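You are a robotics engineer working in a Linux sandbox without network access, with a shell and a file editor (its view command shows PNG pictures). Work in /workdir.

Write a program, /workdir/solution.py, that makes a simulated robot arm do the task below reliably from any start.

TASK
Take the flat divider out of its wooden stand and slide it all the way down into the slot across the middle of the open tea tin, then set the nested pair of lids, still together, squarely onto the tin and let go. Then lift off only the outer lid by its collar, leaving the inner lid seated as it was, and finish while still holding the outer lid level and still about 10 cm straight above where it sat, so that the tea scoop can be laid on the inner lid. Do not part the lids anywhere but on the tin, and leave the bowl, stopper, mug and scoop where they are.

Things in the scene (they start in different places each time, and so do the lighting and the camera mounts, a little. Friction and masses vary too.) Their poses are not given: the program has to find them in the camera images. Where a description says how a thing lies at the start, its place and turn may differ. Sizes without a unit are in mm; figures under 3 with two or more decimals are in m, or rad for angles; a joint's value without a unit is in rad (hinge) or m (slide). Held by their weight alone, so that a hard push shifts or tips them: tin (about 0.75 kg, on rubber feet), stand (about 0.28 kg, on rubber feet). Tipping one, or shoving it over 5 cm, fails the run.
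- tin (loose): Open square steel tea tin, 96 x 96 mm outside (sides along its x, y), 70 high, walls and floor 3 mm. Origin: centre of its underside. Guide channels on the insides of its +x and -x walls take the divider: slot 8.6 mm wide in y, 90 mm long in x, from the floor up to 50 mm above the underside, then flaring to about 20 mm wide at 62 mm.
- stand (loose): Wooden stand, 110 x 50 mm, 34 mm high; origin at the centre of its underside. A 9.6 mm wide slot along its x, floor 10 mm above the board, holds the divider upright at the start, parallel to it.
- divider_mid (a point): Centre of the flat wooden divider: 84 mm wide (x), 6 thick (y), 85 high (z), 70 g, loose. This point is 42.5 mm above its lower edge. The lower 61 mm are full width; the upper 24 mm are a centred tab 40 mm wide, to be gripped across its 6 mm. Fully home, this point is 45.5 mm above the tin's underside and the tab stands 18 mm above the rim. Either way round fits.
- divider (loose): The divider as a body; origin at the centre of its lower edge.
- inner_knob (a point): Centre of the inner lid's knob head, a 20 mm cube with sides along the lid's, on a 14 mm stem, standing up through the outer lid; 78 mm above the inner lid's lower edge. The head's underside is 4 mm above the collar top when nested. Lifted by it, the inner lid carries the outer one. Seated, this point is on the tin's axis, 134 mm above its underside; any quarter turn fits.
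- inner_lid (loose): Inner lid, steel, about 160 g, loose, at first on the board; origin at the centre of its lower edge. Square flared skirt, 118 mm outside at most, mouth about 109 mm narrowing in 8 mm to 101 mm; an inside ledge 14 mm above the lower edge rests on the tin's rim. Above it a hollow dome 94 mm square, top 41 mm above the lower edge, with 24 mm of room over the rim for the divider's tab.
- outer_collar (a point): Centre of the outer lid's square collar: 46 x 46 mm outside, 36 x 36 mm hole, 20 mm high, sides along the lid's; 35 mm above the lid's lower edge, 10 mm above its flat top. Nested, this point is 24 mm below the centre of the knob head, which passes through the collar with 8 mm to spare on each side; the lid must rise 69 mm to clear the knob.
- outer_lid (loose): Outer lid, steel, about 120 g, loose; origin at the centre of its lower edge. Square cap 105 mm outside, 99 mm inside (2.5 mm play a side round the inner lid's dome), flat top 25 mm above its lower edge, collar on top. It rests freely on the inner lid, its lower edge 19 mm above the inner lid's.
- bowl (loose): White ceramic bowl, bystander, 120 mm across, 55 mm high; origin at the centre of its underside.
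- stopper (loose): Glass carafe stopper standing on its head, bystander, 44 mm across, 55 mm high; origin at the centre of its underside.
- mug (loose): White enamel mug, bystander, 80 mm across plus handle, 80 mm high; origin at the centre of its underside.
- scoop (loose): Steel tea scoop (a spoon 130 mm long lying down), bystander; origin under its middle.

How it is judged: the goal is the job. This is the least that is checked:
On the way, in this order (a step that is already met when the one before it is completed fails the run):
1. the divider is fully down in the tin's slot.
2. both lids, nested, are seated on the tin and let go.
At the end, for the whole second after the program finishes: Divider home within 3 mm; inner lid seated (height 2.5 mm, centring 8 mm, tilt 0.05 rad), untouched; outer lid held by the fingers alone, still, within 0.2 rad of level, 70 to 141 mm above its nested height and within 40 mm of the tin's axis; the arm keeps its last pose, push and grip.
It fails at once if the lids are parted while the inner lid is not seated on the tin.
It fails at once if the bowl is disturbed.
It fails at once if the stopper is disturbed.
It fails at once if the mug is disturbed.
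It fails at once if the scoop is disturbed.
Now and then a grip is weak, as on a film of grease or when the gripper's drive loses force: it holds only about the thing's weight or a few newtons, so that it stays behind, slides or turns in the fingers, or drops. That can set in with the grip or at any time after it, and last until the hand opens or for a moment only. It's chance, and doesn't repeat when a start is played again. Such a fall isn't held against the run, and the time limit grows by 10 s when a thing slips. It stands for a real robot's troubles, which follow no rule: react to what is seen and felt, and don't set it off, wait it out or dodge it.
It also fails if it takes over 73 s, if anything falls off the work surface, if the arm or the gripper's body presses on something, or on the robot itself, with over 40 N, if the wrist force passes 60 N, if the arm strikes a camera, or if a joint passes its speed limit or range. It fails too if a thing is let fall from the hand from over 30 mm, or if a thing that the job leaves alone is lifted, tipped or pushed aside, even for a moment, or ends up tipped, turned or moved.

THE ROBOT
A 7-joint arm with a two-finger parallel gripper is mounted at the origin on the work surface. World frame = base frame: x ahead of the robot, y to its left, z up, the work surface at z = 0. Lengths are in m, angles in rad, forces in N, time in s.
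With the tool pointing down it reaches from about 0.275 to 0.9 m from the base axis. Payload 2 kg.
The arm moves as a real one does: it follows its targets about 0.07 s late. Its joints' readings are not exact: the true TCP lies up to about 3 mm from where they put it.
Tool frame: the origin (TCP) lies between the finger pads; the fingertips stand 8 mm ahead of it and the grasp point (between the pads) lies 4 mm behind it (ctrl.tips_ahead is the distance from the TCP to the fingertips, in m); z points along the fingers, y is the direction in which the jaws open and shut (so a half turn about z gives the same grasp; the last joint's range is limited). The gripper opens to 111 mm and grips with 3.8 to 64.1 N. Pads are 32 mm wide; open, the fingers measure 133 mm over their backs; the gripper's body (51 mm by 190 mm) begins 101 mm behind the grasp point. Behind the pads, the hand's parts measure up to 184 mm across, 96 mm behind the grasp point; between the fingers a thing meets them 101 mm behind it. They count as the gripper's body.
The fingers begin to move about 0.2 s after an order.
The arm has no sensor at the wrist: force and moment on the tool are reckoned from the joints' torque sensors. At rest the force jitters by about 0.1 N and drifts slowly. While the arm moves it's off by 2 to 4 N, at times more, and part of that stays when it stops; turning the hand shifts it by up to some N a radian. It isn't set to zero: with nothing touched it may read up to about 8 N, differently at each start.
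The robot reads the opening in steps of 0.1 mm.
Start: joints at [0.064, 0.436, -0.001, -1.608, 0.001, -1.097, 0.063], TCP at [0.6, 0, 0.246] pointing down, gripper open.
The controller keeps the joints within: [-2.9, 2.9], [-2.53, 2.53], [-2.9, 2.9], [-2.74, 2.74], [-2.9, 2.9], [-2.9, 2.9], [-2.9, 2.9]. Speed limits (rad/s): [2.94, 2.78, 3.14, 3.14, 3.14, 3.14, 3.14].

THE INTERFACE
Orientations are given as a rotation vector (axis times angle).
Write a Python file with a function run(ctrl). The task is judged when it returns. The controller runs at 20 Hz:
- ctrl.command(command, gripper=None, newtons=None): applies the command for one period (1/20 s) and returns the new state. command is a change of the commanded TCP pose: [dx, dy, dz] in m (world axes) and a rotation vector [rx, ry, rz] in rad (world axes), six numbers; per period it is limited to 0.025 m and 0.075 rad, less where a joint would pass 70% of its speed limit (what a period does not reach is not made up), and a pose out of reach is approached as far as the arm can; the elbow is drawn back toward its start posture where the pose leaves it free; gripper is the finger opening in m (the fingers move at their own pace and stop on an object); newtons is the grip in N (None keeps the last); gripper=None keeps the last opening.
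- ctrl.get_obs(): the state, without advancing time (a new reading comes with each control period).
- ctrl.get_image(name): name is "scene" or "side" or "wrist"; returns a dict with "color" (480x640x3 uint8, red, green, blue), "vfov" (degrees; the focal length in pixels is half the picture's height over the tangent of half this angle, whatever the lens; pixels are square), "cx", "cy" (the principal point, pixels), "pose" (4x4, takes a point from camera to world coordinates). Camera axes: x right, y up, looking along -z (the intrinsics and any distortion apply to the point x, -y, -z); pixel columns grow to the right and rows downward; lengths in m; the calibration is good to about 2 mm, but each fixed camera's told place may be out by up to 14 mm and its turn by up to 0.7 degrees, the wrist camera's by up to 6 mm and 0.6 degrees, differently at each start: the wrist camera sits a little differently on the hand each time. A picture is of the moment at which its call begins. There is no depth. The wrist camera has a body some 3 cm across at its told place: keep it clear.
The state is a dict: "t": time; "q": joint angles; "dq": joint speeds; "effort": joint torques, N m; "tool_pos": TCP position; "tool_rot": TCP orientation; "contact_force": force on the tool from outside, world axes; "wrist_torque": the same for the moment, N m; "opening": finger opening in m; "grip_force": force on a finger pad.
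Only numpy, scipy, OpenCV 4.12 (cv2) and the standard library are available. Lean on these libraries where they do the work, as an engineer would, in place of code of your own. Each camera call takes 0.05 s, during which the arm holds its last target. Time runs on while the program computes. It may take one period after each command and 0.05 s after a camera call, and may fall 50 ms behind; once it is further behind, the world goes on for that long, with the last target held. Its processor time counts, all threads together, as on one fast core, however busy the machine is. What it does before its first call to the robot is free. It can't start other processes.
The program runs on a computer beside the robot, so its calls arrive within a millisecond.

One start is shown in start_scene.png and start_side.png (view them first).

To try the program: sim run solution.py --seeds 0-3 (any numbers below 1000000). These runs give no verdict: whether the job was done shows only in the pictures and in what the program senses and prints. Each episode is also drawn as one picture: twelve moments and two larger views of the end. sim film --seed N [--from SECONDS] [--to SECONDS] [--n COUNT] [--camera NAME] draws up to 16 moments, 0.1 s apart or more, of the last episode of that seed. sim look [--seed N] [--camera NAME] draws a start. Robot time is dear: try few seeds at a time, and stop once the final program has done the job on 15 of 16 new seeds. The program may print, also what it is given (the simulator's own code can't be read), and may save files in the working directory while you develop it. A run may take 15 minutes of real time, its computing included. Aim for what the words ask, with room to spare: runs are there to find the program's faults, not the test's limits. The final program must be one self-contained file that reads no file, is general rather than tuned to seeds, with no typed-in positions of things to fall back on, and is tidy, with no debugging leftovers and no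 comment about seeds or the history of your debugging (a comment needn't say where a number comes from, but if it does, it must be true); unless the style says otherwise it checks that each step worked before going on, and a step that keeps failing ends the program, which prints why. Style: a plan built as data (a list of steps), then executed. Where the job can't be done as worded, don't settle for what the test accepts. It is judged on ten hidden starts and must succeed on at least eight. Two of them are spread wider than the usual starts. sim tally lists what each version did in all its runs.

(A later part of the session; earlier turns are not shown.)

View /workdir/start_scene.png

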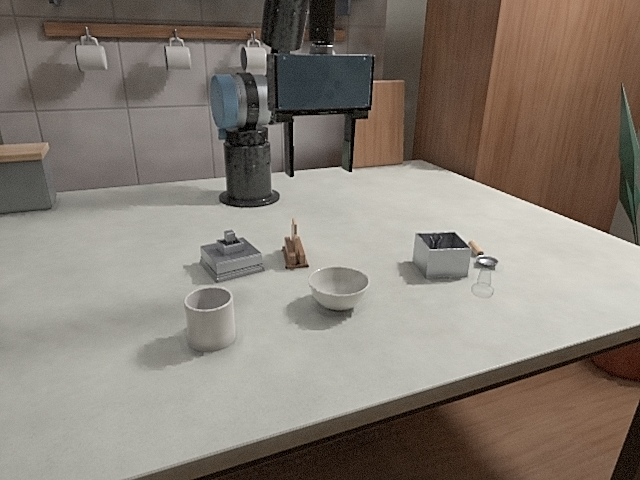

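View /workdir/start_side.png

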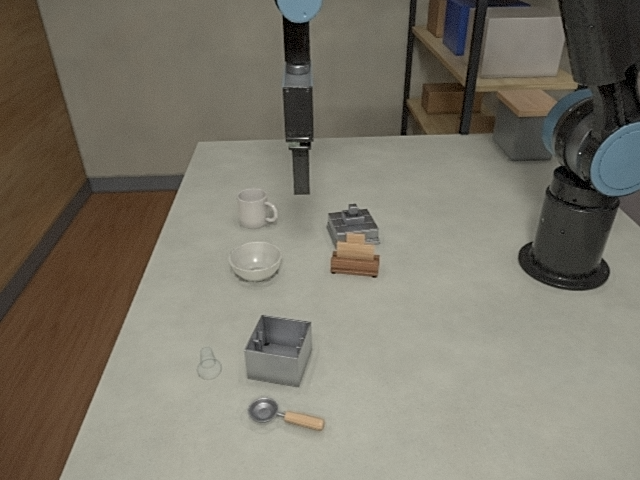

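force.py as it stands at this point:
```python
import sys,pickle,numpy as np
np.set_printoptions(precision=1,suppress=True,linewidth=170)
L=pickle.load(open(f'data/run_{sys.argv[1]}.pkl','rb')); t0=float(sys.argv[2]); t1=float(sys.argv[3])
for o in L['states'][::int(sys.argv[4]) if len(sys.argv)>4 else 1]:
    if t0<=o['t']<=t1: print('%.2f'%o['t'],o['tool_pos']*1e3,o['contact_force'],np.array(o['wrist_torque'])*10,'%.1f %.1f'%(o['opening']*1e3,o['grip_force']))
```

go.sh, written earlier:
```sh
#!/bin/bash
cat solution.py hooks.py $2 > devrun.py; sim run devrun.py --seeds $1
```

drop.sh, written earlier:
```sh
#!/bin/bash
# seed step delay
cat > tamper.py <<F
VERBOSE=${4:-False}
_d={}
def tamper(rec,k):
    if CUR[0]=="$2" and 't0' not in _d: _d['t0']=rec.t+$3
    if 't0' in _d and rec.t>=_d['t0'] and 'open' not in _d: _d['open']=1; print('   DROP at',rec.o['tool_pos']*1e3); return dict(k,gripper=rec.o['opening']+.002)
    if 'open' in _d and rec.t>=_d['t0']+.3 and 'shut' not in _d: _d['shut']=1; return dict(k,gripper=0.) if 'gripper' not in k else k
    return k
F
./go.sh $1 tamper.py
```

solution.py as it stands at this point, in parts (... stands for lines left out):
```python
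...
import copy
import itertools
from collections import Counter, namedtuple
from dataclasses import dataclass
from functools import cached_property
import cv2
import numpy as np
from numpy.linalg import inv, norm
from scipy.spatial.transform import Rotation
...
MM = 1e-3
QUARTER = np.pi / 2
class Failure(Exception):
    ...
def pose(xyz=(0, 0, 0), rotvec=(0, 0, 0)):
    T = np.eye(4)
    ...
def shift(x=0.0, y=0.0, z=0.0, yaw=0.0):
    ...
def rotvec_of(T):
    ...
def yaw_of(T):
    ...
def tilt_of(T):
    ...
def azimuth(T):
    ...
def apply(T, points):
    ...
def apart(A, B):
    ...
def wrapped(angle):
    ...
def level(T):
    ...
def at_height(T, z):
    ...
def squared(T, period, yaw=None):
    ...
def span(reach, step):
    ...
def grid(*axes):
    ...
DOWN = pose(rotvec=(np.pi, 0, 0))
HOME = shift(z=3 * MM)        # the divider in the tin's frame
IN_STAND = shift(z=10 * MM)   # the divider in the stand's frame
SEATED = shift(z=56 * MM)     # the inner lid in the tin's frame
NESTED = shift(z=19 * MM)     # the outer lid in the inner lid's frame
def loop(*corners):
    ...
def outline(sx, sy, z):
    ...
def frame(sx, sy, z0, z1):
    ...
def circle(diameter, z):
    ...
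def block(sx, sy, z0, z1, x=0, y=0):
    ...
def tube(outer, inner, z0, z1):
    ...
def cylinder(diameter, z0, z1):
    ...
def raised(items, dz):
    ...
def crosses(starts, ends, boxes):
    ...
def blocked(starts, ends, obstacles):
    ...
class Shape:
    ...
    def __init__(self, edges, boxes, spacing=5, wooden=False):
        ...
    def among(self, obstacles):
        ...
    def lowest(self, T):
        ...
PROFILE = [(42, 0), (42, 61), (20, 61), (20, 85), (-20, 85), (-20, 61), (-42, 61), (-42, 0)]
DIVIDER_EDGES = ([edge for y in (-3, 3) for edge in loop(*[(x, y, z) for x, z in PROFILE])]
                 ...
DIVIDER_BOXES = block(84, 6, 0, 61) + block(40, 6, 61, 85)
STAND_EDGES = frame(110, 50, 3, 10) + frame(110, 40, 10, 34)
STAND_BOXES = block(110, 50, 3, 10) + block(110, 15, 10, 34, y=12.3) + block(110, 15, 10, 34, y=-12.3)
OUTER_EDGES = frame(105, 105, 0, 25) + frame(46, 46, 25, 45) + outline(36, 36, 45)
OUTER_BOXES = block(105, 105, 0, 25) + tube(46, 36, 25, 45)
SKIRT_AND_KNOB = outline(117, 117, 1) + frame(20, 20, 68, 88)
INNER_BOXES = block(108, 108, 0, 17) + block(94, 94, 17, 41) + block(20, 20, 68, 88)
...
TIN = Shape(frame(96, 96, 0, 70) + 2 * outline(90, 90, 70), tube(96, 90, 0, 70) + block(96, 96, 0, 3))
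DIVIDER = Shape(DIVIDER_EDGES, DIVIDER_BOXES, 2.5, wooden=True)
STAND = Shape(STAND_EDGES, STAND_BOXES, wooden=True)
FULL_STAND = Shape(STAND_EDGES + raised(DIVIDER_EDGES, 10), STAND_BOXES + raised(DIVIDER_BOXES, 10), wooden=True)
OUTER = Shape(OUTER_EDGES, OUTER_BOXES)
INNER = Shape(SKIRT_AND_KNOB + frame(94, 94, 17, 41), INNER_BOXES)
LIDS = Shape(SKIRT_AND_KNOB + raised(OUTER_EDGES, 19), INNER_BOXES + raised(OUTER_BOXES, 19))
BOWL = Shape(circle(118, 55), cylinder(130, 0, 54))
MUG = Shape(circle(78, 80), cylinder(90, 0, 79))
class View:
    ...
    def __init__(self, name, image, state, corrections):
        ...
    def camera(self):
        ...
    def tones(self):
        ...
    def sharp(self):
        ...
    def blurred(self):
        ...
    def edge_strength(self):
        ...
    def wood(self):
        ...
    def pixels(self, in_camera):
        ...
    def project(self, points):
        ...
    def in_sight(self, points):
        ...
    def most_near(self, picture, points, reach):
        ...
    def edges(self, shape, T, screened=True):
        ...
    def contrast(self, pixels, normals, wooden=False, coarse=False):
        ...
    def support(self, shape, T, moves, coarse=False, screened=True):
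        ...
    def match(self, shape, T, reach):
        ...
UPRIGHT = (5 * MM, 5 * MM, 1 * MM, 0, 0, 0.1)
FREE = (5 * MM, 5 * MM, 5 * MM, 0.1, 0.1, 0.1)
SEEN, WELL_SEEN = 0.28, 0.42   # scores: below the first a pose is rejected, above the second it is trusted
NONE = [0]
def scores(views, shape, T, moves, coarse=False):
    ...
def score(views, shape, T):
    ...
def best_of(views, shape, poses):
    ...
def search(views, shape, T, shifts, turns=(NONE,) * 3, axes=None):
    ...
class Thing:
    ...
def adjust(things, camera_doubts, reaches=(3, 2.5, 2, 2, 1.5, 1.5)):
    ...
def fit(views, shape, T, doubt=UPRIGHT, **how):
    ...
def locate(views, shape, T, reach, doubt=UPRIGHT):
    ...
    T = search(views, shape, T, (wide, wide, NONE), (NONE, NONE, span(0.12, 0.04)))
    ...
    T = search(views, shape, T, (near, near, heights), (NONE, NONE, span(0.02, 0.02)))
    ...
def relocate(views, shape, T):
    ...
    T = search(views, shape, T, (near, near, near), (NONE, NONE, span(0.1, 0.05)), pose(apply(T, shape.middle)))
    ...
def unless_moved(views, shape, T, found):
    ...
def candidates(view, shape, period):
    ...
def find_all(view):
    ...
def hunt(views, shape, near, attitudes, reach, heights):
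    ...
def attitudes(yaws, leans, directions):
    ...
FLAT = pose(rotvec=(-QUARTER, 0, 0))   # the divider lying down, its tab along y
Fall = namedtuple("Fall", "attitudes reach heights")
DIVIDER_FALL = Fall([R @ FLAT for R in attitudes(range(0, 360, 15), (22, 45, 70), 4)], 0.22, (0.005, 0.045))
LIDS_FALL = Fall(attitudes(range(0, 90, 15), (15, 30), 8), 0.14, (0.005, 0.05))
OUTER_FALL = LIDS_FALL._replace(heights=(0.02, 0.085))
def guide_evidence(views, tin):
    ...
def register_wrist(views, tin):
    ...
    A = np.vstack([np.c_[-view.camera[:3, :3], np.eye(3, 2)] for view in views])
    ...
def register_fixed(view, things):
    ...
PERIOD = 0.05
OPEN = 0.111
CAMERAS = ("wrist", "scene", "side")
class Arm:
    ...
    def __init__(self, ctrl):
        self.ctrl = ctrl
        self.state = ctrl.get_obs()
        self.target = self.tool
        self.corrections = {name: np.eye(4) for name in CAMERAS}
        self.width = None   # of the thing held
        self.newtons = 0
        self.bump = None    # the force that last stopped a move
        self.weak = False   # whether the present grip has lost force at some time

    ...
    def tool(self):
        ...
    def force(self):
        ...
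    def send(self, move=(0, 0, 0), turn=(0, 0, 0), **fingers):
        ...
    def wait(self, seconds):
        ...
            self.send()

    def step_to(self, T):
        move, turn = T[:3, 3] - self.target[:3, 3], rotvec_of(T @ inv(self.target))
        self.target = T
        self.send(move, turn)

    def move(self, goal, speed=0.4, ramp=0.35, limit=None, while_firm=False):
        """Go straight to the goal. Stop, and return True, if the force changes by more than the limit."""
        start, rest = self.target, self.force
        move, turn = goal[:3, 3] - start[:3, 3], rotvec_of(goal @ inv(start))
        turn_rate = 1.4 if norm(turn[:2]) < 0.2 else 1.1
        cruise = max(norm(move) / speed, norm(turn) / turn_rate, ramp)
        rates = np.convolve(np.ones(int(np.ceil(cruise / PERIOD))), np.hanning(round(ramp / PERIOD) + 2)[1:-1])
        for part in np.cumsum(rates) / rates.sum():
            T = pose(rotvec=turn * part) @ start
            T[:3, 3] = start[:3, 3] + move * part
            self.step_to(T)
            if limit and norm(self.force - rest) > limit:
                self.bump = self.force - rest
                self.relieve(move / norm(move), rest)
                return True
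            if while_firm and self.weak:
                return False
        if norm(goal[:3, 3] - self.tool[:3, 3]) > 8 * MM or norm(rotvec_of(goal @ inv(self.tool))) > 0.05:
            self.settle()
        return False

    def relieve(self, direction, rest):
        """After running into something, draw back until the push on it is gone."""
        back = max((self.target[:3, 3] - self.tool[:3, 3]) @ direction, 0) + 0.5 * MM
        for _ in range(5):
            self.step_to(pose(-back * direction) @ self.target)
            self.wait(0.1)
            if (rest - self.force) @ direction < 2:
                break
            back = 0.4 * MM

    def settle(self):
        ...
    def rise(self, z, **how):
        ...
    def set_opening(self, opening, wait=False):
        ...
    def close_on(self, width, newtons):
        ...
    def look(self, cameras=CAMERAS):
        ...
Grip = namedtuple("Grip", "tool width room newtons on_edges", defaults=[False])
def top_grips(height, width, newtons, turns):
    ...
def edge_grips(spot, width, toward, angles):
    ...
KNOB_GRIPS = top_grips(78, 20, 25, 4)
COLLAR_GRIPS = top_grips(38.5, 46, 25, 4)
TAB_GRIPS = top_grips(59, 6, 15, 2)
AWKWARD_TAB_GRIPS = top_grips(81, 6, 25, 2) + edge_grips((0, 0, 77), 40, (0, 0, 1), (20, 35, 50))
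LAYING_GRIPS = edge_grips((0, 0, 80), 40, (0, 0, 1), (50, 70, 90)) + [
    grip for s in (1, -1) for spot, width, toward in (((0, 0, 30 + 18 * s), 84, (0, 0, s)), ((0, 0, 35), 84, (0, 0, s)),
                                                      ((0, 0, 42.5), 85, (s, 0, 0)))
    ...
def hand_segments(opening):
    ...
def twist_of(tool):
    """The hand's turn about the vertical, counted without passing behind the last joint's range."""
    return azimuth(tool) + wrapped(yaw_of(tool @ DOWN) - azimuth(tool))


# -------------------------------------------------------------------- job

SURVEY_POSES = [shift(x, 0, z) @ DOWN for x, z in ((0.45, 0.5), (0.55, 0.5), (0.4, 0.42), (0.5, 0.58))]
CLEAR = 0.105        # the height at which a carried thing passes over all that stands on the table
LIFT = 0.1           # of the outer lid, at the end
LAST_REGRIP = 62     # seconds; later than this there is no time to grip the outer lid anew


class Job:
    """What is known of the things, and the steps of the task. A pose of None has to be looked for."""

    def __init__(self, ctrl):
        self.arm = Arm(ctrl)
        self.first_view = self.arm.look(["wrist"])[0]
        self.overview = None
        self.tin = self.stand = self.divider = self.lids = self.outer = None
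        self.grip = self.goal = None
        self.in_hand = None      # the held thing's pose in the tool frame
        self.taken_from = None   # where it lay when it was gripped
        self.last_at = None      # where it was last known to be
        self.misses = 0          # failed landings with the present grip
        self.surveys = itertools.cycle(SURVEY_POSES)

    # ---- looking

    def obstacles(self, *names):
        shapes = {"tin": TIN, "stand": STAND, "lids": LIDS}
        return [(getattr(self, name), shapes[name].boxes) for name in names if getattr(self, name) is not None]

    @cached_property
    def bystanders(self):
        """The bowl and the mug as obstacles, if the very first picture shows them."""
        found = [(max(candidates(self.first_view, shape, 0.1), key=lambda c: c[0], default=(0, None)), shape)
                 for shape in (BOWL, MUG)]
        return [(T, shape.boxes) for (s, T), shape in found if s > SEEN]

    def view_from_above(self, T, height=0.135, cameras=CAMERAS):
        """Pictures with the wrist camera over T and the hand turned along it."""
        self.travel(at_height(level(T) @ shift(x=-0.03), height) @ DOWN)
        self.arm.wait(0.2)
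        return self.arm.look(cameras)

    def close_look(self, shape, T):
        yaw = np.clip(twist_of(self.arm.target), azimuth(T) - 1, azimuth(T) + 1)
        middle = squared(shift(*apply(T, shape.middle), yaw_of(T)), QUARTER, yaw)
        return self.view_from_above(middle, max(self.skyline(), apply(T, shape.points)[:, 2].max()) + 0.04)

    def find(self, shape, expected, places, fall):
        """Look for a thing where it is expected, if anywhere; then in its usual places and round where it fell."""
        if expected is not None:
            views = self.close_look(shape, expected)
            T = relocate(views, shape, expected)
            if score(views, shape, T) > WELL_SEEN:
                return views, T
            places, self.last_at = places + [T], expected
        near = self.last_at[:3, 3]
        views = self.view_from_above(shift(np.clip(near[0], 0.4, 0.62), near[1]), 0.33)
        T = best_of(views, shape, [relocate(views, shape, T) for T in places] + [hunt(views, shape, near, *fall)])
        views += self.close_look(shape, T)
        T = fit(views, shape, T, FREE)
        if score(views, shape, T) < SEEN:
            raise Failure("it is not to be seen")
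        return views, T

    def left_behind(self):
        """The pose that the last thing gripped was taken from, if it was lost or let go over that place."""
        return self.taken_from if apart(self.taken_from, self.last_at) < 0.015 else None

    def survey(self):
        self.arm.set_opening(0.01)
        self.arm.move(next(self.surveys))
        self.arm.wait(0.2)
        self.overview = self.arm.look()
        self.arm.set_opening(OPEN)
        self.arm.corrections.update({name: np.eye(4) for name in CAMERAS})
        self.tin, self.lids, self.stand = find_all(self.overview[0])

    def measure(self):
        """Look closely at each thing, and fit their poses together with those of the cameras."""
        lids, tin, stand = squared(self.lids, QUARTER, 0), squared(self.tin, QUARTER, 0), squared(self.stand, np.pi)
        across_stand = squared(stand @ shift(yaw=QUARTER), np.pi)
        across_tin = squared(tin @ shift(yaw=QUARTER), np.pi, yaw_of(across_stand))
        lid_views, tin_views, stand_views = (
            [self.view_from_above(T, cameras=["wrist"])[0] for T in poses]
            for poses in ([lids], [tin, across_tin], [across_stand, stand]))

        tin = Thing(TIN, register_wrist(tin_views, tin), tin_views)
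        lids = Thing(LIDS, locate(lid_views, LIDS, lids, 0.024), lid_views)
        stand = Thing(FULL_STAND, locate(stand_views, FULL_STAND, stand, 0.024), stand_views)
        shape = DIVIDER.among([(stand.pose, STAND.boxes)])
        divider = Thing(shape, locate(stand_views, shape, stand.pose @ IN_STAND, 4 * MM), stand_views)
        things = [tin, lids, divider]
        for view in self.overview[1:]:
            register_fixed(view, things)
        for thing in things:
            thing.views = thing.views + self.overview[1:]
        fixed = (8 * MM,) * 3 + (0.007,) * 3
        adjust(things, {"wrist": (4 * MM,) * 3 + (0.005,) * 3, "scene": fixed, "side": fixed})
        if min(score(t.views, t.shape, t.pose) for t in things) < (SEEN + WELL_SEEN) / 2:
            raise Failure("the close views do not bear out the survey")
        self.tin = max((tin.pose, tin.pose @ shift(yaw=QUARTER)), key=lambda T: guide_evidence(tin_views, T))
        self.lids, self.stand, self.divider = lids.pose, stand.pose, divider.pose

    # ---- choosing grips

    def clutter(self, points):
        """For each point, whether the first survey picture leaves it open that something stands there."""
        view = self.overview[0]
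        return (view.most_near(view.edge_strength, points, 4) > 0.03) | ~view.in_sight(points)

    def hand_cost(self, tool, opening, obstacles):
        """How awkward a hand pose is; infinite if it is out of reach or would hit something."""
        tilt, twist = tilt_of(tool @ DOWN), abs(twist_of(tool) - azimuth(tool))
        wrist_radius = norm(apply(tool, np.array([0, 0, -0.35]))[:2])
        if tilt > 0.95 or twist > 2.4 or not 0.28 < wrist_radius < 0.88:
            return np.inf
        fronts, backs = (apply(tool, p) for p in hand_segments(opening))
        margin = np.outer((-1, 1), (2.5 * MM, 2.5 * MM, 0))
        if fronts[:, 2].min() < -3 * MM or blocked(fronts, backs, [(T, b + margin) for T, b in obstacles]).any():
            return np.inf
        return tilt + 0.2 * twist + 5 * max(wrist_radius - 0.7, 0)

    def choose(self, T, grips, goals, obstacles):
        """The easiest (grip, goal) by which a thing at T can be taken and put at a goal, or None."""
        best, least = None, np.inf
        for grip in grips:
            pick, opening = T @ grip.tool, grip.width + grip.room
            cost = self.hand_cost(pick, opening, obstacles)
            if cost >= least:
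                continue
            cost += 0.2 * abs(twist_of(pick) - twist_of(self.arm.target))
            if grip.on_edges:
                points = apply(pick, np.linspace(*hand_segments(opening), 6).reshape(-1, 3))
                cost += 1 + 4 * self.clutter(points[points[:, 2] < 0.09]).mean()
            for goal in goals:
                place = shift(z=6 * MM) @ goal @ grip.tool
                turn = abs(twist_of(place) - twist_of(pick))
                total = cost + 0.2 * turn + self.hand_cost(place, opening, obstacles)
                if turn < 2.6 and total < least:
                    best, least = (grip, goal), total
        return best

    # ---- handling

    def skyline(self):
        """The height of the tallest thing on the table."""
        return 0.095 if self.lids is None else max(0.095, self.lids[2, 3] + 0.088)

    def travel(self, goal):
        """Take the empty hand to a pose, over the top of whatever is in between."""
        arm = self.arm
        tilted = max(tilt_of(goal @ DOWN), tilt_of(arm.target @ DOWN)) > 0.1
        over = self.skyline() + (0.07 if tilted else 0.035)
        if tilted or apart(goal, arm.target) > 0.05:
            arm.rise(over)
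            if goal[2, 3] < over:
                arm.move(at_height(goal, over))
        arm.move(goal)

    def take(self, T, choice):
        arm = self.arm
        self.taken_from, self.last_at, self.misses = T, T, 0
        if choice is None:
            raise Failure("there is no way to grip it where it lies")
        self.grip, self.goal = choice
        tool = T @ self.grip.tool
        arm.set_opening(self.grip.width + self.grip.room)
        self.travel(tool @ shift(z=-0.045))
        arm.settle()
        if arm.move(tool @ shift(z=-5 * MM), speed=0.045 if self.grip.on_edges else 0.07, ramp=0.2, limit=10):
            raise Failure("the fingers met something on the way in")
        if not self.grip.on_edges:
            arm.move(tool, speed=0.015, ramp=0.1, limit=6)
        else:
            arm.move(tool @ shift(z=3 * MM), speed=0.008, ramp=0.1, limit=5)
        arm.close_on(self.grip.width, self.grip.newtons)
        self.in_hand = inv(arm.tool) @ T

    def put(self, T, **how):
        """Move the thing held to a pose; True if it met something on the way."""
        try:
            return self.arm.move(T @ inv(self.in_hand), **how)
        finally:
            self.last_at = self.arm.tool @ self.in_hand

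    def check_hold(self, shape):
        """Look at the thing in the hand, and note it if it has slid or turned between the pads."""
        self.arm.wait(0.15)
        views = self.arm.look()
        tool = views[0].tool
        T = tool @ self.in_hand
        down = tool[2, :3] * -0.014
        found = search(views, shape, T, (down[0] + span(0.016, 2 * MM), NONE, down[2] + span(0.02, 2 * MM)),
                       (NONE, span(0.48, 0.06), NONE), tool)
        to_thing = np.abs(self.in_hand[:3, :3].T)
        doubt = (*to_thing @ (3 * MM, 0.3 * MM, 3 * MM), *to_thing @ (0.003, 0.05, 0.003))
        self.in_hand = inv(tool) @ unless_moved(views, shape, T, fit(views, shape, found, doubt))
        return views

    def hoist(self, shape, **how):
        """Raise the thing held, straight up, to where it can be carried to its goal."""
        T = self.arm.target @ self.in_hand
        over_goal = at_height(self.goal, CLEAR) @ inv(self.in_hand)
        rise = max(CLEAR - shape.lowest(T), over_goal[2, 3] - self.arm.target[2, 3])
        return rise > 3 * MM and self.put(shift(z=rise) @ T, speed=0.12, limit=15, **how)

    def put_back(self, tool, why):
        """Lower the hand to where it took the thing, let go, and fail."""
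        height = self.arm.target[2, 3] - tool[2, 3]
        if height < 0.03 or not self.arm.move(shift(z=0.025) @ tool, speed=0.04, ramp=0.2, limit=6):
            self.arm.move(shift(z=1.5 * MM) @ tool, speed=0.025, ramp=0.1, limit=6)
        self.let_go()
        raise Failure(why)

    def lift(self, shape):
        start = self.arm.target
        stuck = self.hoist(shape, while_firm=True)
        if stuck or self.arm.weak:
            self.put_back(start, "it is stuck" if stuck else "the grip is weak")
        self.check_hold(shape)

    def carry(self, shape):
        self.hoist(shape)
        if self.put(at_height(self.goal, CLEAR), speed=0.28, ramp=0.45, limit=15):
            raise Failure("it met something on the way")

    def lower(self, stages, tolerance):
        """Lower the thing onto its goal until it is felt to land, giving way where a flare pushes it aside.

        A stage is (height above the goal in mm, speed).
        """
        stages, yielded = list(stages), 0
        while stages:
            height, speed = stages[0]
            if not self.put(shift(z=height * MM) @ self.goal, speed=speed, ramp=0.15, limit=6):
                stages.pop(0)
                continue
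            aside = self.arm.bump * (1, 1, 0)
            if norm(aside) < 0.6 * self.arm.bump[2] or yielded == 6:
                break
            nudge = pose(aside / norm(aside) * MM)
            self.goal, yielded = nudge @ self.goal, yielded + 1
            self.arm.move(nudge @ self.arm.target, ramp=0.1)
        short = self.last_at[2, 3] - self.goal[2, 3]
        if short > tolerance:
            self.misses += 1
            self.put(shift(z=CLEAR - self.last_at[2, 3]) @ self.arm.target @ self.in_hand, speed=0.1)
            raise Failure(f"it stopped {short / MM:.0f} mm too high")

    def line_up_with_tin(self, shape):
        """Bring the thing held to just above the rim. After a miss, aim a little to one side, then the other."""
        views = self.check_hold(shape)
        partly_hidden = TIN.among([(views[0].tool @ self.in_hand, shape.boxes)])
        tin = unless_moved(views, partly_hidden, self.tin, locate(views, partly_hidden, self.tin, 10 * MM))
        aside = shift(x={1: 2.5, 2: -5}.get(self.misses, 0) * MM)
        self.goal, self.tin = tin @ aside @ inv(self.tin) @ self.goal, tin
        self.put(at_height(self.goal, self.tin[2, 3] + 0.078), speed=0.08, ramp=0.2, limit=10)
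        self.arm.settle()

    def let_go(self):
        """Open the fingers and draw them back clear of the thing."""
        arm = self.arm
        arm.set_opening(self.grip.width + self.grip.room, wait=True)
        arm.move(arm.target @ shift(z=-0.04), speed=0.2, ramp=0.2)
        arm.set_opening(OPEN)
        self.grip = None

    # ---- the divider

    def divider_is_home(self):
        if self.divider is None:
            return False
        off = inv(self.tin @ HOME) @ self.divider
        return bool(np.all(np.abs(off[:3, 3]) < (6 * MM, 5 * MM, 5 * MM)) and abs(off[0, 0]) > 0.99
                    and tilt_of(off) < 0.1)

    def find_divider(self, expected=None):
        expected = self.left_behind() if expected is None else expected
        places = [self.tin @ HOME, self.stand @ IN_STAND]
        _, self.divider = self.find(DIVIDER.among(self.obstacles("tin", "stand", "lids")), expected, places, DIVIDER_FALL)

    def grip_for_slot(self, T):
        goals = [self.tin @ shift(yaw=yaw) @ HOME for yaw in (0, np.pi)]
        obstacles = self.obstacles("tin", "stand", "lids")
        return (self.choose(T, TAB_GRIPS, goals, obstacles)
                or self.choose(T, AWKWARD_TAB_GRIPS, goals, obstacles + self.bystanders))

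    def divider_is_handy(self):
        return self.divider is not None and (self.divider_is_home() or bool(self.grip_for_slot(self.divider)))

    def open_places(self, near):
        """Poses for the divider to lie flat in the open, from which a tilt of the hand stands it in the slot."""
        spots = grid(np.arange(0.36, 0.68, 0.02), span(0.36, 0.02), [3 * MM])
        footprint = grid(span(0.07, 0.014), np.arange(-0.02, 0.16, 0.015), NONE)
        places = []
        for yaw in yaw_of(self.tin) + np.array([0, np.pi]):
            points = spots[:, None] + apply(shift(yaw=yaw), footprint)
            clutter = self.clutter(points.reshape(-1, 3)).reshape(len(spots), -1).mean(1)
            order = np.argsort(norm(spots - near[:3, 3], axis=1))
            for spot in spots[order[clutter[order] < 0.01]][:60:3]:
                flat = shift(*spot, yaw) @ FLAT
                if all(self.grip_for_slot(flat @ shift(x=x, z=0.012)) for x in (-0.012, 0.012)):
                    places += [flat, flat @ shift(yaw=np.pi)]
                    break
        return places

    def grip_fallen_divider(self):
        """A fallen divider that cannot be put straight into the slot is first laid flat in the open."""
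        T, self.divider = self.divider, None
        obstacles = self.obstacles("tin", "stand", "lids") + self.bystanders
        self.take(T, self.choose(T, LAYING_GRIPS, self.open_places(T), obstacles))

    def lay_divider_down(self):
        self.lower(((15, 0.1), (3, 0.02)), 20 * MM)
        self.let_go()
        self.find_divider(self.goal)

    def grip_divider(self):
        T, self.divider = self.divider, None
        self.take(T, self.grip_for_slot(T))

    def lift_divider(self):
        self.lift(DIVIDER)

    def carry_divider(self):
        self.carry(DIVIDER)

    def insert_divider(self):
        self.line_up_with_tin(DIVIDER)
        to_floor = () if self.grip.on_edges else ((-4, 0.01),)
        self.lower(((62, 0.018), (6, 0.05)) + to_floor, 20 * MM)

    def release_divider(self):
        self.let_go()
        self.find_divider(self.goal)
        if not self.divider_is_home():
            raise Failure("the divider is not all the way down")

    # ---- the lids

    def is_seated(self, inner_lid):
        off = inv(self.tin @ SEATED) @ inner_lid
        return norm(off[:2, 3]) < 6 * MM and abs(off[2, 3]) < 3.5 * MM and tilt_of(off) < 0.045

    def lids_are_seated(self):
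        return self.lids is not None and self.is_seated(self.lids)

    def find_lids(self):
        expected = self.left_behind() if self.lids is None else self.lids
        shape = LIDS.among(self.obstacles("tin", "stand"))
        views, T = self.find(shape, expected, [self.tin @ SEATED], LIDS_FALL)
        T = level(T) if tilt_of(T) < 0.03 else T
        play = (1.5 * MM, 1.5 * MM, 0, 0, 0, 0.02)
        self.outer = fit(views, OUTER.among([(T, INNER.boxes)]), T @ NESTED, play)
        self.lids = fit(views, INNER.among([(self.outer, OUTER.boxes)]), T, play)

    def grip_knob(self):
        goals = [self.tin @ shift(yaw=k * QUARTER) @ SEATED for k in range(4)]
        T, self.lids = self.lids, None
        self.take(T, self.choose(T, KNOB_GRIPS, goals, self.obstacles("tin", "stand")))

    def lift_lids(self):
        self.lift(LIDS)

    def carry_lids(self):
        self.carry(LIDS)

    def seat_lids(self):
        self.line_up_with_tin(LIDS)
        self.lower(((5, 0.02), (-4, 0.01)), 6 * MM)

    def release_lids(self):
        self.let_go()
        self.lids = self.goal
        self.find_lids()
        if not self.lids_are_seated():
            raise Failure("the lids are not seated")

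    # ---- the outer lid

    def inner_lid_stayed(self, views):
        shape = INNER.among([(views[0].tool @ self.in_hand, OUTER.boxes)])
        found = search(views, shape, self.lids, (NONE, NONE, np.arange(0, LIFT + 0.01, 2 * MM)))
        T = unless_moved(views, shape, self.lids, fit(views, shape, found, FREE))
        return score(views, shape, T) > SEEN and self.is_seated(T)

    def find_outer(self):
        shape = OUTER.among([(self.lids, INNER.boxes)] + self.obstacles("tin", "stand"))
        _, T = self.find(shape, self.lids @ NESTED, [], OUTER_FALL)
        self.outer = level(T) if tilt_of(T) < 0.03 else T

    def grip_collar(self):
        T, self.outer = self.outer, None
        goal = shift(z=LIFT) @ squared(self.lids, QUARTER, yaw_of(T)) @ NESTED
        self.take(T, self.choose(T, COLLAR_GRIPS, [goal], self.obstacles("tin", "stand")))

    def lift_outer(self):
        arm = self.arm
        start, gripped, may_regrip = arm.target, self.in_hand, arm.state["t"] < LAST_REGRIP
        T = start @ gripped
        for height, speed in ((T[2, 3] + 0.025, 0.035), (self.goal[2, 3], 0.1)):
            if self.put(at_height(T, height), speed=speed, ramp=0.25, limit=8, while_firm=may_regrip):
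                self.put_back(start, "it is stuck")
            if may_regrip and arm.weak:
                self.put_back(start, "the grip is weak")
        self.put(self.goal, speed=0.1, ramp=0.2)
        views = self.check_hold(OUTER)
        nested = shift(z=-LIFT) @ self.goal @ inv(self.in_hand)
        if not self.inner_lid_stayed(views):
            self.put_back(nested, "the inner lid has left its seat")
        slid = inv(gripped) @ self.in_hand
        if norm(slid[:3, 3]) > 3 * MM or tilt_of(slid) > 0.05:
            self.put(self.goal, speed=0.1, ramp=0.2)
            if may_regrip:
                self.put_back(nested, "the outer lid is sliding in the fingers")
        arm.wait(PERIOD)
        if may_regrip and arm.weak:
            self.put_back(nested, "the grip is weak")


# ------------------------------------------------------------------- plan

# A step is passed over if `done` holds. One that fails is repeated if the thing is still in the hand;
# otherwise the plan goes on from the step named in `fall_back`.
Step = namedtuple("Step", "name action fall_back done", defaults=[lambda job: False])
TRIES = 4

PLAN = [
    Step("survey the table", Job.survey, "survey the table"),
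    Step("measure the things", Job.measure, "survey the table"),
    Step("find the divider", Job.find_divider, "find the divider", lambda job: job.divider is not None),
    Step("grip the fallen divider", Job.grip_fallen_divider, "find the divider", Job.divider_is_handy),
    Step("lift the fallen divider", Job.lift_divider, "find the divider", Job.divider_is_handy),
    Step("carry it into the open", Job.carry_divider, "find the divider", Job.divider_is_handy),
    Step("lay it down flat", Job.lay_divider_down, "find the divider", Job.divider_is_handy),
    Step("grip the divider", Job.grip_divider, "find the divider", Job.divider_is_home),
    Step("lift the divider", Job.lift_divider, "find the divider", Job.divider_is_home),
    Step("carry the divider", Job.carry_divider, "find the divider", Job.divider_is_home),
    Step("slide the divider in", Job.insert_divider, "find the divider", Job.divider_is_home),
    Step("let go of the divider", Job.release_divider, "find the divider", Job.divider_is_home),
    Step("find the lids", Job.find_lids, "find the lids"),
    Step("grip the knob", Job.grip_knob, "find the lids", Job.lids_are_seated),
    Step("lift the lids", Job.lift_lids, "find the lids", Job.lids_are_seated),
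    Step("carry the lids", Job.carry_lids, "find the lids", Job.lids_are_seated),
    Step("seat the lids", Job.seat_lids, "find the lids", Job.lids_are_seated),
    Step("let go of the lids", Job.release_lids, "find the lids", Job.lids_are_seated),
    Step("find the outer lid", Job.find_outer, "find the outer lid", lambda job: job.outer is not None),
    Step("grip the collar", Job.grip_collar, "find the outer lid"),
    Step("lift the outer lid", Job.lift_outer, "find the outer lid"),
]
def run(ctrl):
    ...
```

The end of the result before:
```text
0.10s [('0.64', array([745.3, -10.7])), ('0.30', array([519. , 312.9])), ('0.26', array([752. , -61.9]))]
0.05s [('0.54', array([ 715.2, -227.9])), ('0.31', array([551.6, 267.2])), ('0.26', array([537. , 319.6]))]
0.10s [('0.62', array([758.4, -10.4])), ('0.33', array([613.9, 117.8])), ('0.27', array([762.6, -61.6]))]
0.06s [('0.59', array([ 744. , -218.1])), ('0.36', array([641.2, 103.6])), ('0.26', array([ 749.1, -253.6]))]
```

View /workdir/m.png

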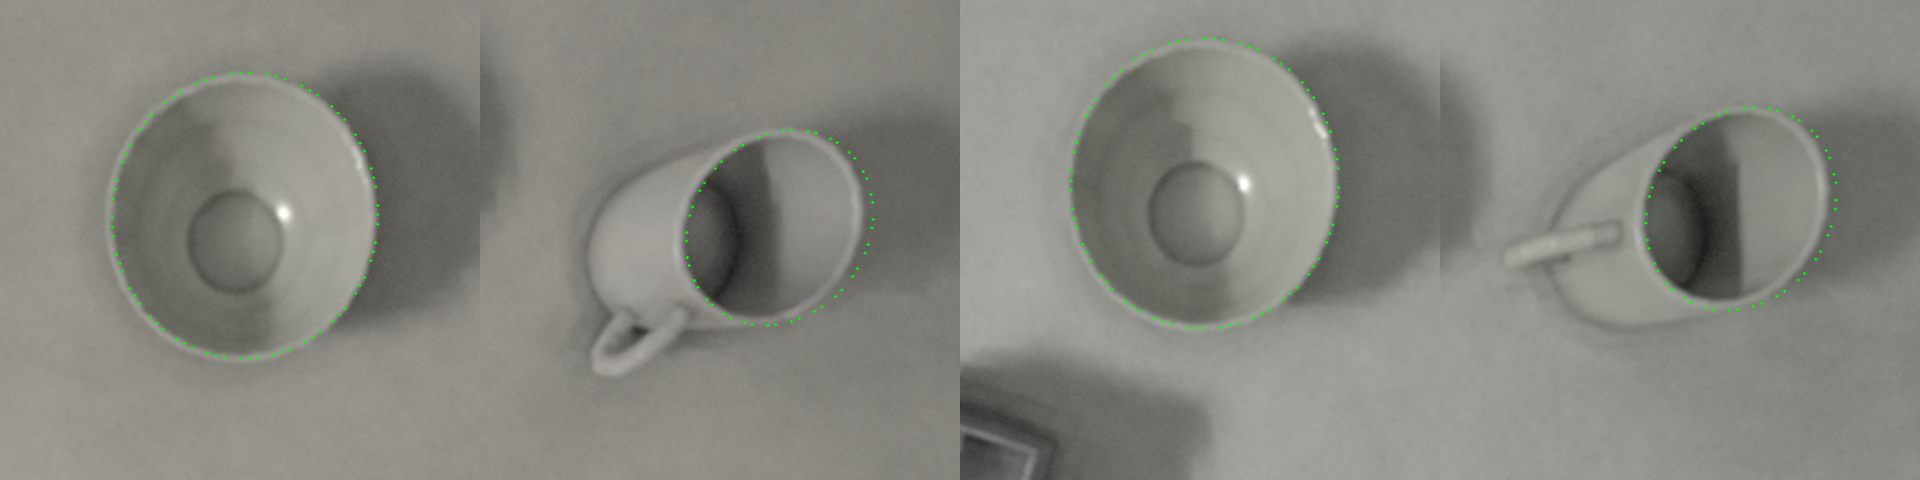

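```bash
cd /workdir; python3 - <<'E'
s=open('solution.py').read()
def rep(a,b,n=1):
    global s
    assert s.count(a)>=1,a
    s=s.replace(a,b)
rep("for (s, T), shape in found if s > SEEN]","for (s, T), shape in found if s > WELL_SEEN]")
rep('''        self.take(T, self.choose(T, LAYING_GRIPS, self.open_places(T), obstacles))
''','''        self.take(T, self.choose(T, LAYING_GRIPS, self.open_places(T), obstacles))
        points = apply(T, DIVIDER.points)
        for place, boxes in self.bystanders:
            if blocked(points, points + (0, 0, CLEAR), [(place, boxes)]).any():   # it lies under a rim
                away = (points.mean(0) - place[:3, 3]) * (1, 1, 0)
                self.put(pose(0.035 * away / norm(away) + (0, 0, 2 * MM)) @ T, speed=0.05, limit=6)
''')
open('solution.py','w').write(s)
E
sed -i "s/V\[0\]/V[1]/" ev3.py
cat > off.py <<'E'
VERBOSE=False
_lu=Job.line_up_with_tin
def lu(self,shape):
    if not self.misses:
        self.goal=self.tin@OFF[shape is LIDS]@inv(self.tin)@self.goal
    _lu(self,shape)
Job.line_up_with_tin=lu
E
(cat off.py; echo "OFF=[shift(y=.0045),shift(x=.005,y=-.0045)]") > t.py; ./go.sh 9 t.py; (cat off.py; echo "OFF=[shift(x=.0045),shift(y=.008)]") > t.py; ./go.sh 10 t.py; ./drop.sh 8 "carry the divider" 0.05
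```

```text
seed 9: ran (53.69 s, 3.24 s of it while the program computed)
  peaks (forces smoothed over 0.04 s; joint_speed as a share of its limit): {'wrist_N': 9.91, 'joint_speed': 0.41}
  printed:
      1.6 s  survey the table: done
     10.0 s  measure the things: done
     12.9 s  grip the divider: done
     14.3 s  lift the divider: done
     16.6 s  carry the divider: done
     20.2 s  slide the divider in: failed, it stopped 43 mm too high
     23.8 s  slide the divider in: failed, it stopped 43 mm too high
            moved? TIN True [ 0.5  2.6 -0. ] r[-0.  -0.  -0.4] 0.59 0.66
     27.4 s  slide the divider in: failed, it stopped 43 mm too high
     32.4 s  slide the divider in: done
     34.1 s  let go of the divider: done
     35.4 s  find the lids: done
     38.3 s  grip the knob: done
     39.8 s  lift the lids: done
     41.0 s  carry the lids: done
     43.6 s  seat the lids: failed, it stopped 17 mm too high
            moved? LIDS True [-1.  -0.3 -2.8] r[ 0.   1.3 -0.1] 0.47 0.54
     46.2 s  seat the lids: failed, it stopped 15 mm too high
     49.3 s  seat the lids: failed, it stopped 7 mm too high
     52.4 s  seat the lids: failed, it stopped 7 mm too high
    Giving up: 'seat the lids' failed 4 times, last because it stopped 7 mm too high.
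    log 958c grip 12.8:15 32.6:0 38.2:25 42.6:19 42.7:25 short [-2.3]
seed 9 drawn, picture: /workdir/pics/film_43_9.png
1 run
seed 10: ran (48.68 s, 3.12 s of it while the program computed)
  peaks (forces smoothed over 0.04 s; joint_speed as a share of its limit): {'wrist_N': 10.55, 'joint_speed': 0.61}
  printed:
      1.6 s  survey the table: done
     10.2 s  measure the things: done
     13.1 s  grip the divider: done
     14.5 s  lift the divider: done
     16.6 s  carry the divider: done
     20.1 s  slide the divider in: failed, it stopped 67 mm too high
     23.1 s  slide the divider in: failed, it stopped 66 mm too high
     27.3 s  slide the divider in: done
     29.1 s  let go of the divider: done
     30.4 s  find the lids: done
     33.4 s  grip the knob: done
     34.9 s  lift the lids: done
     36.5 s  carry the lids: done
     39.3 s  seat the lids: failed, it stopped 14 mm too high
     42.0 s  seat the lids: failed, it stopped 14 mm too high
     44.7 s  seat the lids: failed, it stopped 14 mm too high
     47.4 s  seat the lids: failed, it stopped 14 mm too high
    Giving up: 'seat the lids' failed 4 times, last because it stopped 14 mm too high.
    log d7f3 grip 13.0:15 27.6:0 33.3:25 short [1.4]
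seed 10 drawn, picture: /workdir/pics/film_44_10.png
1 run
seed 8: ran (62.7 s, 4.05 s of it while the program computed)
  peaks (forces smoothed over 0.04 s; joint_speed as a share of its limit): {'wrist_N': 14.4, 'joint_speed': 0.7}
  printed:
      1.6 s  survey the table: done
      9.9 s  measure the things: done
     12.8 s  grip the divider: done
     14.1 s  lift the divider: done
       DROP at [544.1 338.8 164.7]
     14.8 s  carry the divider: failed, it slipped out of the fingers
     19.2 s  find the divider: done
            take at [367.5 338.5   2.7] r[ -10.7 -120.   123.3] width 0.04 tilts 38 50 goal [484.6  32.    3.2] r[   0.     0.  -159.7]
     27.4 s  grip the divider: done
            moved? DIVIDER True [-0.6  3.6 -0.7] r[ 0.8 -0.2  0.1] 0.45 0.53
     29.3 s  lift the divider: done
     31.3 s  carry the divider: done
            moved? DIVIDER True [-0.3 -6.2  1.1] r[-4.4 -0.1  0. ] 0.51 0.63
     34.7 s  slide the divider in: done
     39.0 s  let go of the divider: done
     40.3 s  find the lids: done
     43.0 s  grip the knob: done
     44.0 s  lift the lids: failed, the grip is weak
     45.0 s  find the lids: done
     47.6 s  grip the knob: done
     49.1 s  lift the lids: done
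     50.7 s  carry the lids: done
     53.8 s  seat the lids: done
     55.5 s  let go of the lids: done
     58.6 s  grip the collar: done
     61.4 s  lift the outer lid: done
    Finished: holding the outer lid above the closed tin.
    log 25b6 grip 12.7:15 14.6:0 27.0:3 27.2:2 27.2:42 27.3:40 35.0:0 42.9:25 43.1:18 43.5:0 47.5:25 54.0:0 58.5:25 short [7.3 1.2]
seed 8 drawn, picture: /workdir/pics/film_45_8.png
1 run
```

```bash
cd /workdir; python3 force.py 958c 18.1 19.6; echo; python3 force.py 958c 42.1 43.1; echo;python3 force.py 958c 47.6 48.8; echo; python3 force.py d7f3 18.6 19.4;echo; python3 force.py d7f3 38 38.6
```

```text
18.10 [547.1 180.7 137.7] [-2.2 -0.2 -1.3] [-0.1 -1.6  1. ] 6.0 15.0
18.15 [547.2 180.8 136.9] [-2.1 -0.3 -1.2] [-0.1 -1.5  1.2] 6.0 15.0
18.20 [547.  180.8 135.6] [-2.1 -0.1 -1.3] [-0.1 -1.3  1. ] 6.0 15.0
18.25 [546.7 180.7 134.3] [-2.  -0.3 -1.7] [-0.3 -1.3  0.9] 6.0 15.0
18.30 [546.4 180.6 133.1] [-1.9 -0.2 -1.6] [-0.3 -1.3  0.9] 6.0 15.0
18.35 [546.3 180.5 132. ] [-1.9 -0.1 -1.9] [-0.5 -1.6  0.7] 6.0 15.0
18.40 [546.2 180.5 130.9] [-1.9 -0.4 -1.8] [-0.3 -1.6  1.1] 6.0 15.0
18.45 [546.2 180.4 130. ] [-2.  -0.3 -1.9] [-0.4 -1.7  0.9] 6.0 15.0
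18.50 [546.2 180.4 129.2] [-1.9 -0.  -2.2] [-0.6 -1.9  0.7] 6.0 15.0
18.55 [546.2 180.4 128.3] [-1.6  0.  -2. ] [-0.5 -1.7  0.6] 6.0 15.0
18.60 [546.1 180.4 127.5] [-1.5  0.1 -2.2] [-0.6 -1.9  0.5] 6.0 15.0
18.65 [546.1 180.4 126.6] [-1.6  0.2 -2.6] [-0.7 -2.1  0.4] 6.0 15.0
18.70 [546.1 180.4 125.8] [-1.5  0.1 -2.9] [-0.8 -2.3  0.6] 6.0 15.0
18.75 [546.  180.4 125.3] [-1.6  0.2 -2.5] [-0.8 -1.9  0.6] 6.0 15.0
18.80 [546.1 180.4 124.9] [-1.7  0.3 -2. ] [-0.9 -1.8  0.3] 6.0 15.0
18.85 [546.4 180.5 123.9] [-1.7  0.1 -1.8] [-0.7 -2.   0.6] 6.0 15.0
18.90 [546.6 180.6 122.1] [-1.9 -0.  -1.7] [-0.4 -2.   0.9] 6.0 15.0
18.95 [546.5 180.6 119.5] [-1.9 -0.2 -1.9] [-0.5 -2.   1. ] 6.0 15.0
19.00 [546.2 180.5 116.6] [-1.7 -0.3 -2.3] [-0.5 -1.9  0.9] 6.0 15.0
19.05 [545.9 180.4 113.7] [-1.8 -0.8 -2. ] [-0.3 -1.6  1.2] 6.0 15.0
19.10 [545.9 180.2 111. ] [-1.1 -3.1 -0.3] [-6.9 -3.4  2.3] 6.0 15.0
19.15 [546.  179.8 108.6] [-0.6 -4.3  0.7] [-10.1  -4.7   1.9] 6.0 15.0
19.20 [546.3 179.5 106.5] [-2.2 -4.4 17. ] [-12.7   1.3   0.7] 6.0 15.0
19.25 [546.5 179.5 104.5] [ 0.6 -2.9 -3.5] [-6.2 -5.6  0.9] 6.0 15.0
19.30 [545.7 179.2 104.5] [ 0.6 -2.6 -3.1] [-5.5 -5.2  0.8] 6.0 15.0
19.35 [545.  179.  105.4] [-0.2 -2.6 -3.5] [-7.1 -4.5  0.5] 6.0 15.0
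19.40 [545.1 179.2 106.4] [-0.1 -3.  -4. ] [-7.7 -4.7  0.9] 6.0 15.0
19.45 [545.3 179.5 107.2] [-0.5 -2.3 -3.6] [-6.1 -4.1  1.5] 6.0 15.0
19.50 [545.4 179.9 108.1] [-0.8 -1.5 -3.3] [-2.3 -3.1  1.4] 6.0 15.0
19.55 [545.3 180.2 109.5] [-1.1 -0.7 -4.1] [-0.8 -2.8  1. ] 6.0 15.0
19.60 [545.1 180.4 112. ] [-1.3 -0.7 -4.1] [-0.7 -2.7  1.1] 6.0 15.0

42.14 [552.2 175.3 153.7] [-2.2 -0.6 -5.8] [-0.6 -3.1  1.4] 19.9 25.0
42.19 [552.1 175.2 153.6] [-2.4 -0.7 -4.8] [-0.6 -2.4  1.4] 19.9 25.0
42.24 [551.9 175.2 153.9] [-2.5 -0.5 -4.9] [-0.7 -2.1  1.4] 19.9 25.0
42.29 [552.  175.3 154.3] [-2.5 -0.7 -5.2] [-0.6 -2.2  1.4] 19.9 25.0
42.34 [552.4 175.7 155.2] [-2.2 -0.7 -5.6] [-0.8 -3.2  1.4] 19.9 25.0
42.39 [553.  176.  156.1] [-2.2 -0.5 -5.3] [-0.6 -3.2  1.4] 19.9 25.0
42.44 [553.4 176.2 156.6] [-2.5 -0.4 -5.1] [-0.7 -3.4  1.5] 19.9 25.0
42.49 [553.4 176.2 156.8] [-2.6 -0.6 -5.4] [-0.8 -3.   1.5] 19.9 25.0
42.54 [553.5 176.2 156.8] [-2.7 -0.6 -5.2] [-0.9 -2.7  1.5] 19.9 25.0
42.59 [553.9 176.3 156.4] [-2.9 -0.7 -5.2] [-0.7 -3.1  1.7] 19.9 25.0
42.64 [554.3 176.4 155.7] [-2.5 -0.9 -4. ] [-1.5 -3.3  1.8] 19.9 19.4
42.69 [554.5 176.4 154.5] [-1.8 -0.1 -5.7] [-0.7 -3.   1.2] 19.9 25.0
42.74 [554.3 176.4 153.1] [-2.2 -0.6 -5.2] [-0.8 -2.5  1.2] 19.9 25.0
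42.79 [554.  176.3 151.6] [-2.2 -0.4 -5.6] [-1.  -2.8  1.2] 19.9 25.0
42.84 [554.1 176.4 150.4] [-2.   1.7  3.2] [ 5.4 -0.1  1.3] 19.9 25.0
42.89 [553.9 176.6 149.6] [-3.9  0.4 -3.5] [3.1 4.8 1.1] 19.9 25.0
42.94 [552.9 176.5 149.7] [-1.6  0.  -5.1] [ 1.2 -1.5  1.1] 19.9 25.0
42.99 [552.6 176.1 150.2] [-1.5 -0.1 -5. ] [ 1.3 -1.8  1.2] 19.9 25.0
43.04 [552.7 176.  150.7] [-1.3  0.1 -5.1] [ 1.  -1.9  1. ] 19.9 25.0
43.09 [552.9 175.9 151. ] [-1.   0.1 -5.7] [ 0.5 -2.5  0.7] 19.9 25.0

47.62 [551.  175.6 158. ] [-1.2 -0.2 -3.5] [-0.2 -1.1  0.8] 19.9 25.0
47.67 [551.3 175.7 157.3] [-1.3 -0.4 -3.7] [-0.2 -1.4  1. ] 19.9 25.0
47.73 [551.1 175.6 156.1] [-1.5 -0.3 -4.3] [-0.6 -1.4  0.8] 19.9 25.0
47.77 [550.8 175.5 154.7] [-1.4  0.1 -4.1] [-0.7 -0.9  0.4] 19.9 25.0
47.83 [550.5 175.4 153.3] [-1.5 -0.1 -4.3] [-0.6 -1.1  0.7] 19.9 25.0
47.88 [550.3 175.4 152. ] [-1.5 -0.3 -4.5] [-0.7 -1.6  0.8] 19.9 25.0
47.92 [550.3 175.3 150.8] [-1.6 -0.6 -4.5] [-0.4 -1.4  1.1] 19.9 25.0
47.98 [550.2 175.5 149.7] [-1.5  0.2 -3.9] [ 2.9 -0.   0.7] 19.9 25.0
48.02 [550.1 175.7 148.7] [-1.8  0.9 -3.3] [4.8 0.7 0.6] 19.9 25.0
48.08 [550.1 176.  147.8] [-1.9  1.7 -2.7] [7.1 1.7 0.4] 19.9 25.0
48.12 [550.1 176.3 146.8] [-2.   2.8 -2.2] [9.6 2.6 0.1] 19.9 25.1
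48.17 [550.1 176.5 145.9] [-2.2  3.2 -1.4] [12.5  3.7  0.3] 19.9 25.1
48.23 [550.1 176.6 144.9] [-2.3  2.7 -1.6] [10.7  3.2  0.8] 19.9 25.1
48.27 [550.  176.4 143.9] [-3.   3.1 -1.1] [11.3  4.5  0.9] 19.9 25.1
48.33 [549.8 176.1 143. ] [-3.1  3.4 -0.1] [11.4  4.   1.1] 19.9 25.1
48.38 [550.1 176.  142.6] [-3.4  3.8  8.2] [12.8  6.   1.5] 19.9 25.1
48.42 [550.1 175.9 142.6] [-3.9  4.7  7.1] [15.4  7.2  1.5] 19.9 25.1
48.48 [549.9 176.  142.8] [-3.3  4.2  1.6] [12.8  5.4  1.2] 19.9 25.1
48.52 [549.8 175.8 142.9] [-2.5  3.5 -1.6] [9.8 2.7 0.9] 19.9 25.0
48.58 [549.8 175.6 143. ] [-2.3  3.4 -2.1] [9.8 1.8 0.7] 19.9 25.0
48.62 [549.7 175.3 143. ] [-2.2  3.1 -2.9] [9.5 0.8 0.5] 19.9 25.0
48.67 [549.5 175.  143.4] [-2.1  2.7 -4.2] [7.7 0.3 0.6] 19.9 25.0
48.73 [549.1 174.6 144.6] [-2.2  0.9 -5.5] [ 2.4 -1.4  1. ] 19.9 25.0
48.77 [548.9 174.1 147.1] [-2.6 -0.9 -6.5] [-1.  -2.6  1.5] 19.9 25.0

18.64 [436.3 185.4 134.5] [0.8 6.  2.2] [-8.   5.5 -9.4] 6.0 15.0
18.69 [436.1 185.2 133.4] [0.7 5.7 2.5] [-8.   6.  -8.9] 6.0 15.0
18.74 [435.8 185.1 132.4] [0.9 5.6 2.2] [-7.7  5.8 -8.6] 6.0 15.0
18.79 [435.6 185.  131.4] [0.6 5.5 2.6] [-7.9  6.2 -8.4] 6.0 15.0
18.84 [435.6 184.9 130.5] [0.5 5.6 2.6] [-8.1  6.2 -8.8] 6.0 15.0
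18.89 [435.6 184.9 129.7] [-0.6  6.   7.8] [-8.5  6.4 -9.5] 6.0 15.0
18.94 [435.7 185.  129.1] [-1.8  6.2 11.7] [-8.3  7.3 -9.6] 6.0 15.0
18.99 [435.9 185.1 128.6] [-1.3  6.6 11.1] [-7.6  7.  -9.3] 6.0 15.0
19.04 [435.9 185.1 128.6] [0.2 6.6 9.8] [-7.1  3.5 -8.9] 6.0 15.0
19.09 [435.9 185.1 128.6] [0.3 6.9 9.6] [-5.9  3.2 -8.9] 6.0 15.0
19.14 [435.9 185.1 128.7] [0.3 6.8 9.2] [-6.4  3.1 -8.9] 6.0 15.0
19.19 [436.  185.1 128.7] [0.3 6.6 8.2] [-6.9  3.6 -9.1] 6.0 15.0
19.24 [435.9 185.1 128.8] [0.5 6.7 7.7] [-6.6  3.  -9. ] 6.0 15.0
19.29 [435.9 185.  128.8] [1.  6.6 6.8] [-8.   2.8 -9.3] 6.0 15.0
19.34 [435.4 184.7 129. ] [0.5 6.2 4.9] [-8.7  4.3 -9.8] 6.0 15.0
19.39 [435.  184.5 129.1] [0.3 5.8 3. ] [-8.2  5.4 -9.2] 6.0 15.0

38.01 [434.6 193.6 156.6] [1.  6.8 0.5] [ -8.8   5.6 -10.4] 19.9 25.0
38.06 [434.8 193.7 156.6] [0.5 6.7 0.7] [ -8.7   5.6 -10.6] 19.9 25.0
38.11 [435.1 193.9 156.2] [0.8 6.7 0.6] [ -8.7   5.3 -10.5] 19.9 25.0
38.16 [435.5 194.1 155.4] [0.6 6.4 0.7] [ -8.7   5.5 -10.3] 19.9 25.0
38.21 [435.6 194.2 154.3] [0.9 6.5 0.8] [ -8.5   5.9 -10.1] 19.9 25.0
38.26 [435.5 194.2 153. ] [0.8 6.5 0.8] [-8.6  5.9 -9.9] 19.9 25.0
38.31 [435.2 194.  151.7] [0.6 6.6 0.4] [ -8.7   5.6 -10.4] 19.9 25.0
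38.36 [435.  193.9 150.4] [0.8 6.8 0.8] [ -9.    6.1 -10.6] 19.9 25.0
38.41 [434.8 193.8 149.3] [0.9 6.5 0.8] [ -8.9   6.4 -10. ] 19.9 25.0
38.46 [434.8 193.8 148.3] [0.7 6.6 3.6] [-8.9  6.8 -9.6] 19.9 25.0
38.51 [435.1 193.9 147.6] [ 0.8  8.4 12.7] [ -9.6   7.9 -10.6] 19.9 25.1
38.56 [435.4 194.1 147.2] [ 1.3  8.9 13.8] [ -8.5   7.4 -10.1] 19.9 25.2
```

```bash
cd /workdir; python3 - <<'E'
s=open('solution.py').read()
def rep(a,b,n=1):
    global s
    assert s.count(a)>=1,a
    s=s.replace(a,b)
def between(a,b,new):
    global s
    i=s.index(a); j=s.index(b,i); s=s[:i]+new+s[j:]
between("    def move(self, goal","    def relieve",'''    def move(self, goal, speed=0.4, ramp=0.35, limit=None, give=False, while_firm=False):
        """Go straight to the goal. Stop, and return True, if the force changes by more than the limit.

        With `give`, yield a few millimetres to a sideways push. With `while_firm`, stop if the grip weakens.
        """
        start, rest, aside = self.target, self.force, np.zeros(3)
        move, turn = goal[:3, 3] - start[:3, 3], rotvec_of(goal @ inv(start))
        turn_rate = 1.4 if norm(turn[:2]) < 0.2 else 1.1
        cruise = max(norm(move) / speed, norm(turn) / turn_rate, ramp)
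        rates = np.convolve(np.ones(int(np.ceil(cruise / PERIOD))), np.hanning(round(ramp / PERIOD) + 2)[1:-1])
        for part in np.cumsum(rates) / rates.sum():
            push = (self.force - rest) * (1, 1, 0)
            if give and norm(push) > 1.8:
                aside = np.clip(aside + 0.5 * MM * push / norm(push), -5 * MM, 5 * MM)
            T = pose(rotvec=turn * part) @ start
            T[:3, 3] = start[:3, 3] + move * part + aside
            self.step_to(T)
            if limit and norm(self.force - rest) > limit:
                self.relieve(move / (norm(move) + 1e-9), rest)
                return True
            if while_firm and self.weak:
                return False
        if norm(T[:3, 3] - self.tool[:3, 3]) > 8 * MM or norm(rotvec_of(T @ inv(self.tool))) > 0.05:
            self.settle()
        return False

''')
rep("        self.bump = None    # the force that last stopped a move\n","")
between("        stages, yielded = list","        short = self.last_at",'''        for height, speed in stages:
            T = at_height(self.arm.target @ self.in_hand, self.goal[2, 3] + height * MM)
            if self.put(T, speed=speed, ramp=0.15, limit=7, give=True):
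                break
''')
rep("self.put(shift(z=CLEAR - self.last_at[2, 3]) @ self.arm.target @ self.in_hand, speed=0.1)","self.put(at_height(self.arm.target @ self.in_hand, CLEAR), speed=0.1)")
rep("((62, 0.018), (6, 0.05))","((42, 0.022), (6, 0.06))")
open('solution.py','w').write(s)
E
(cat off.py; echo "OFF=[shift(y=.0045),shift(x=.004,y=-.004)]") > t.py; ./go.sh 9 t.py
```

```text
seed 9: ran (41.43 s, 2.28 s of it while the program computed)
  peaks (forces smoothed over 0.04 s; joint_speed as a share of its limit): {'wrist_N': 12.42, 'joint_speed': 0.41}
  printed:
      1.6 s  survey the table: done
     10.0 s  measure the things: done
     12.9 s  grip the divider: done
     14.3 s  lift the divider: done
     16.6 s  carry the divider: done
     21.5 s  slide the divider in: done
     23.3 s  let go of the divider: done
     24.5 s  find the lids: done
     27.4 s  grip the knob: done
     28.9 s  lift the lids: done
     30.1 s  carry the lids: done
     32.8 s  seat the lids: done
     34.6 s  let go of the lids: done
     37.3 s  grip the collar: done
     40.1 s  lift the outer lid: done
    Finished: holding the outer lid above the closed tin.
    log 958c grip 12.8:15 21.8:0 27.3:25 33.1:0 37.2:25 short [-2.2  5.7]
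seed 9 drawn, picture: /workdir/pics/film_46_9.png
1 run
```

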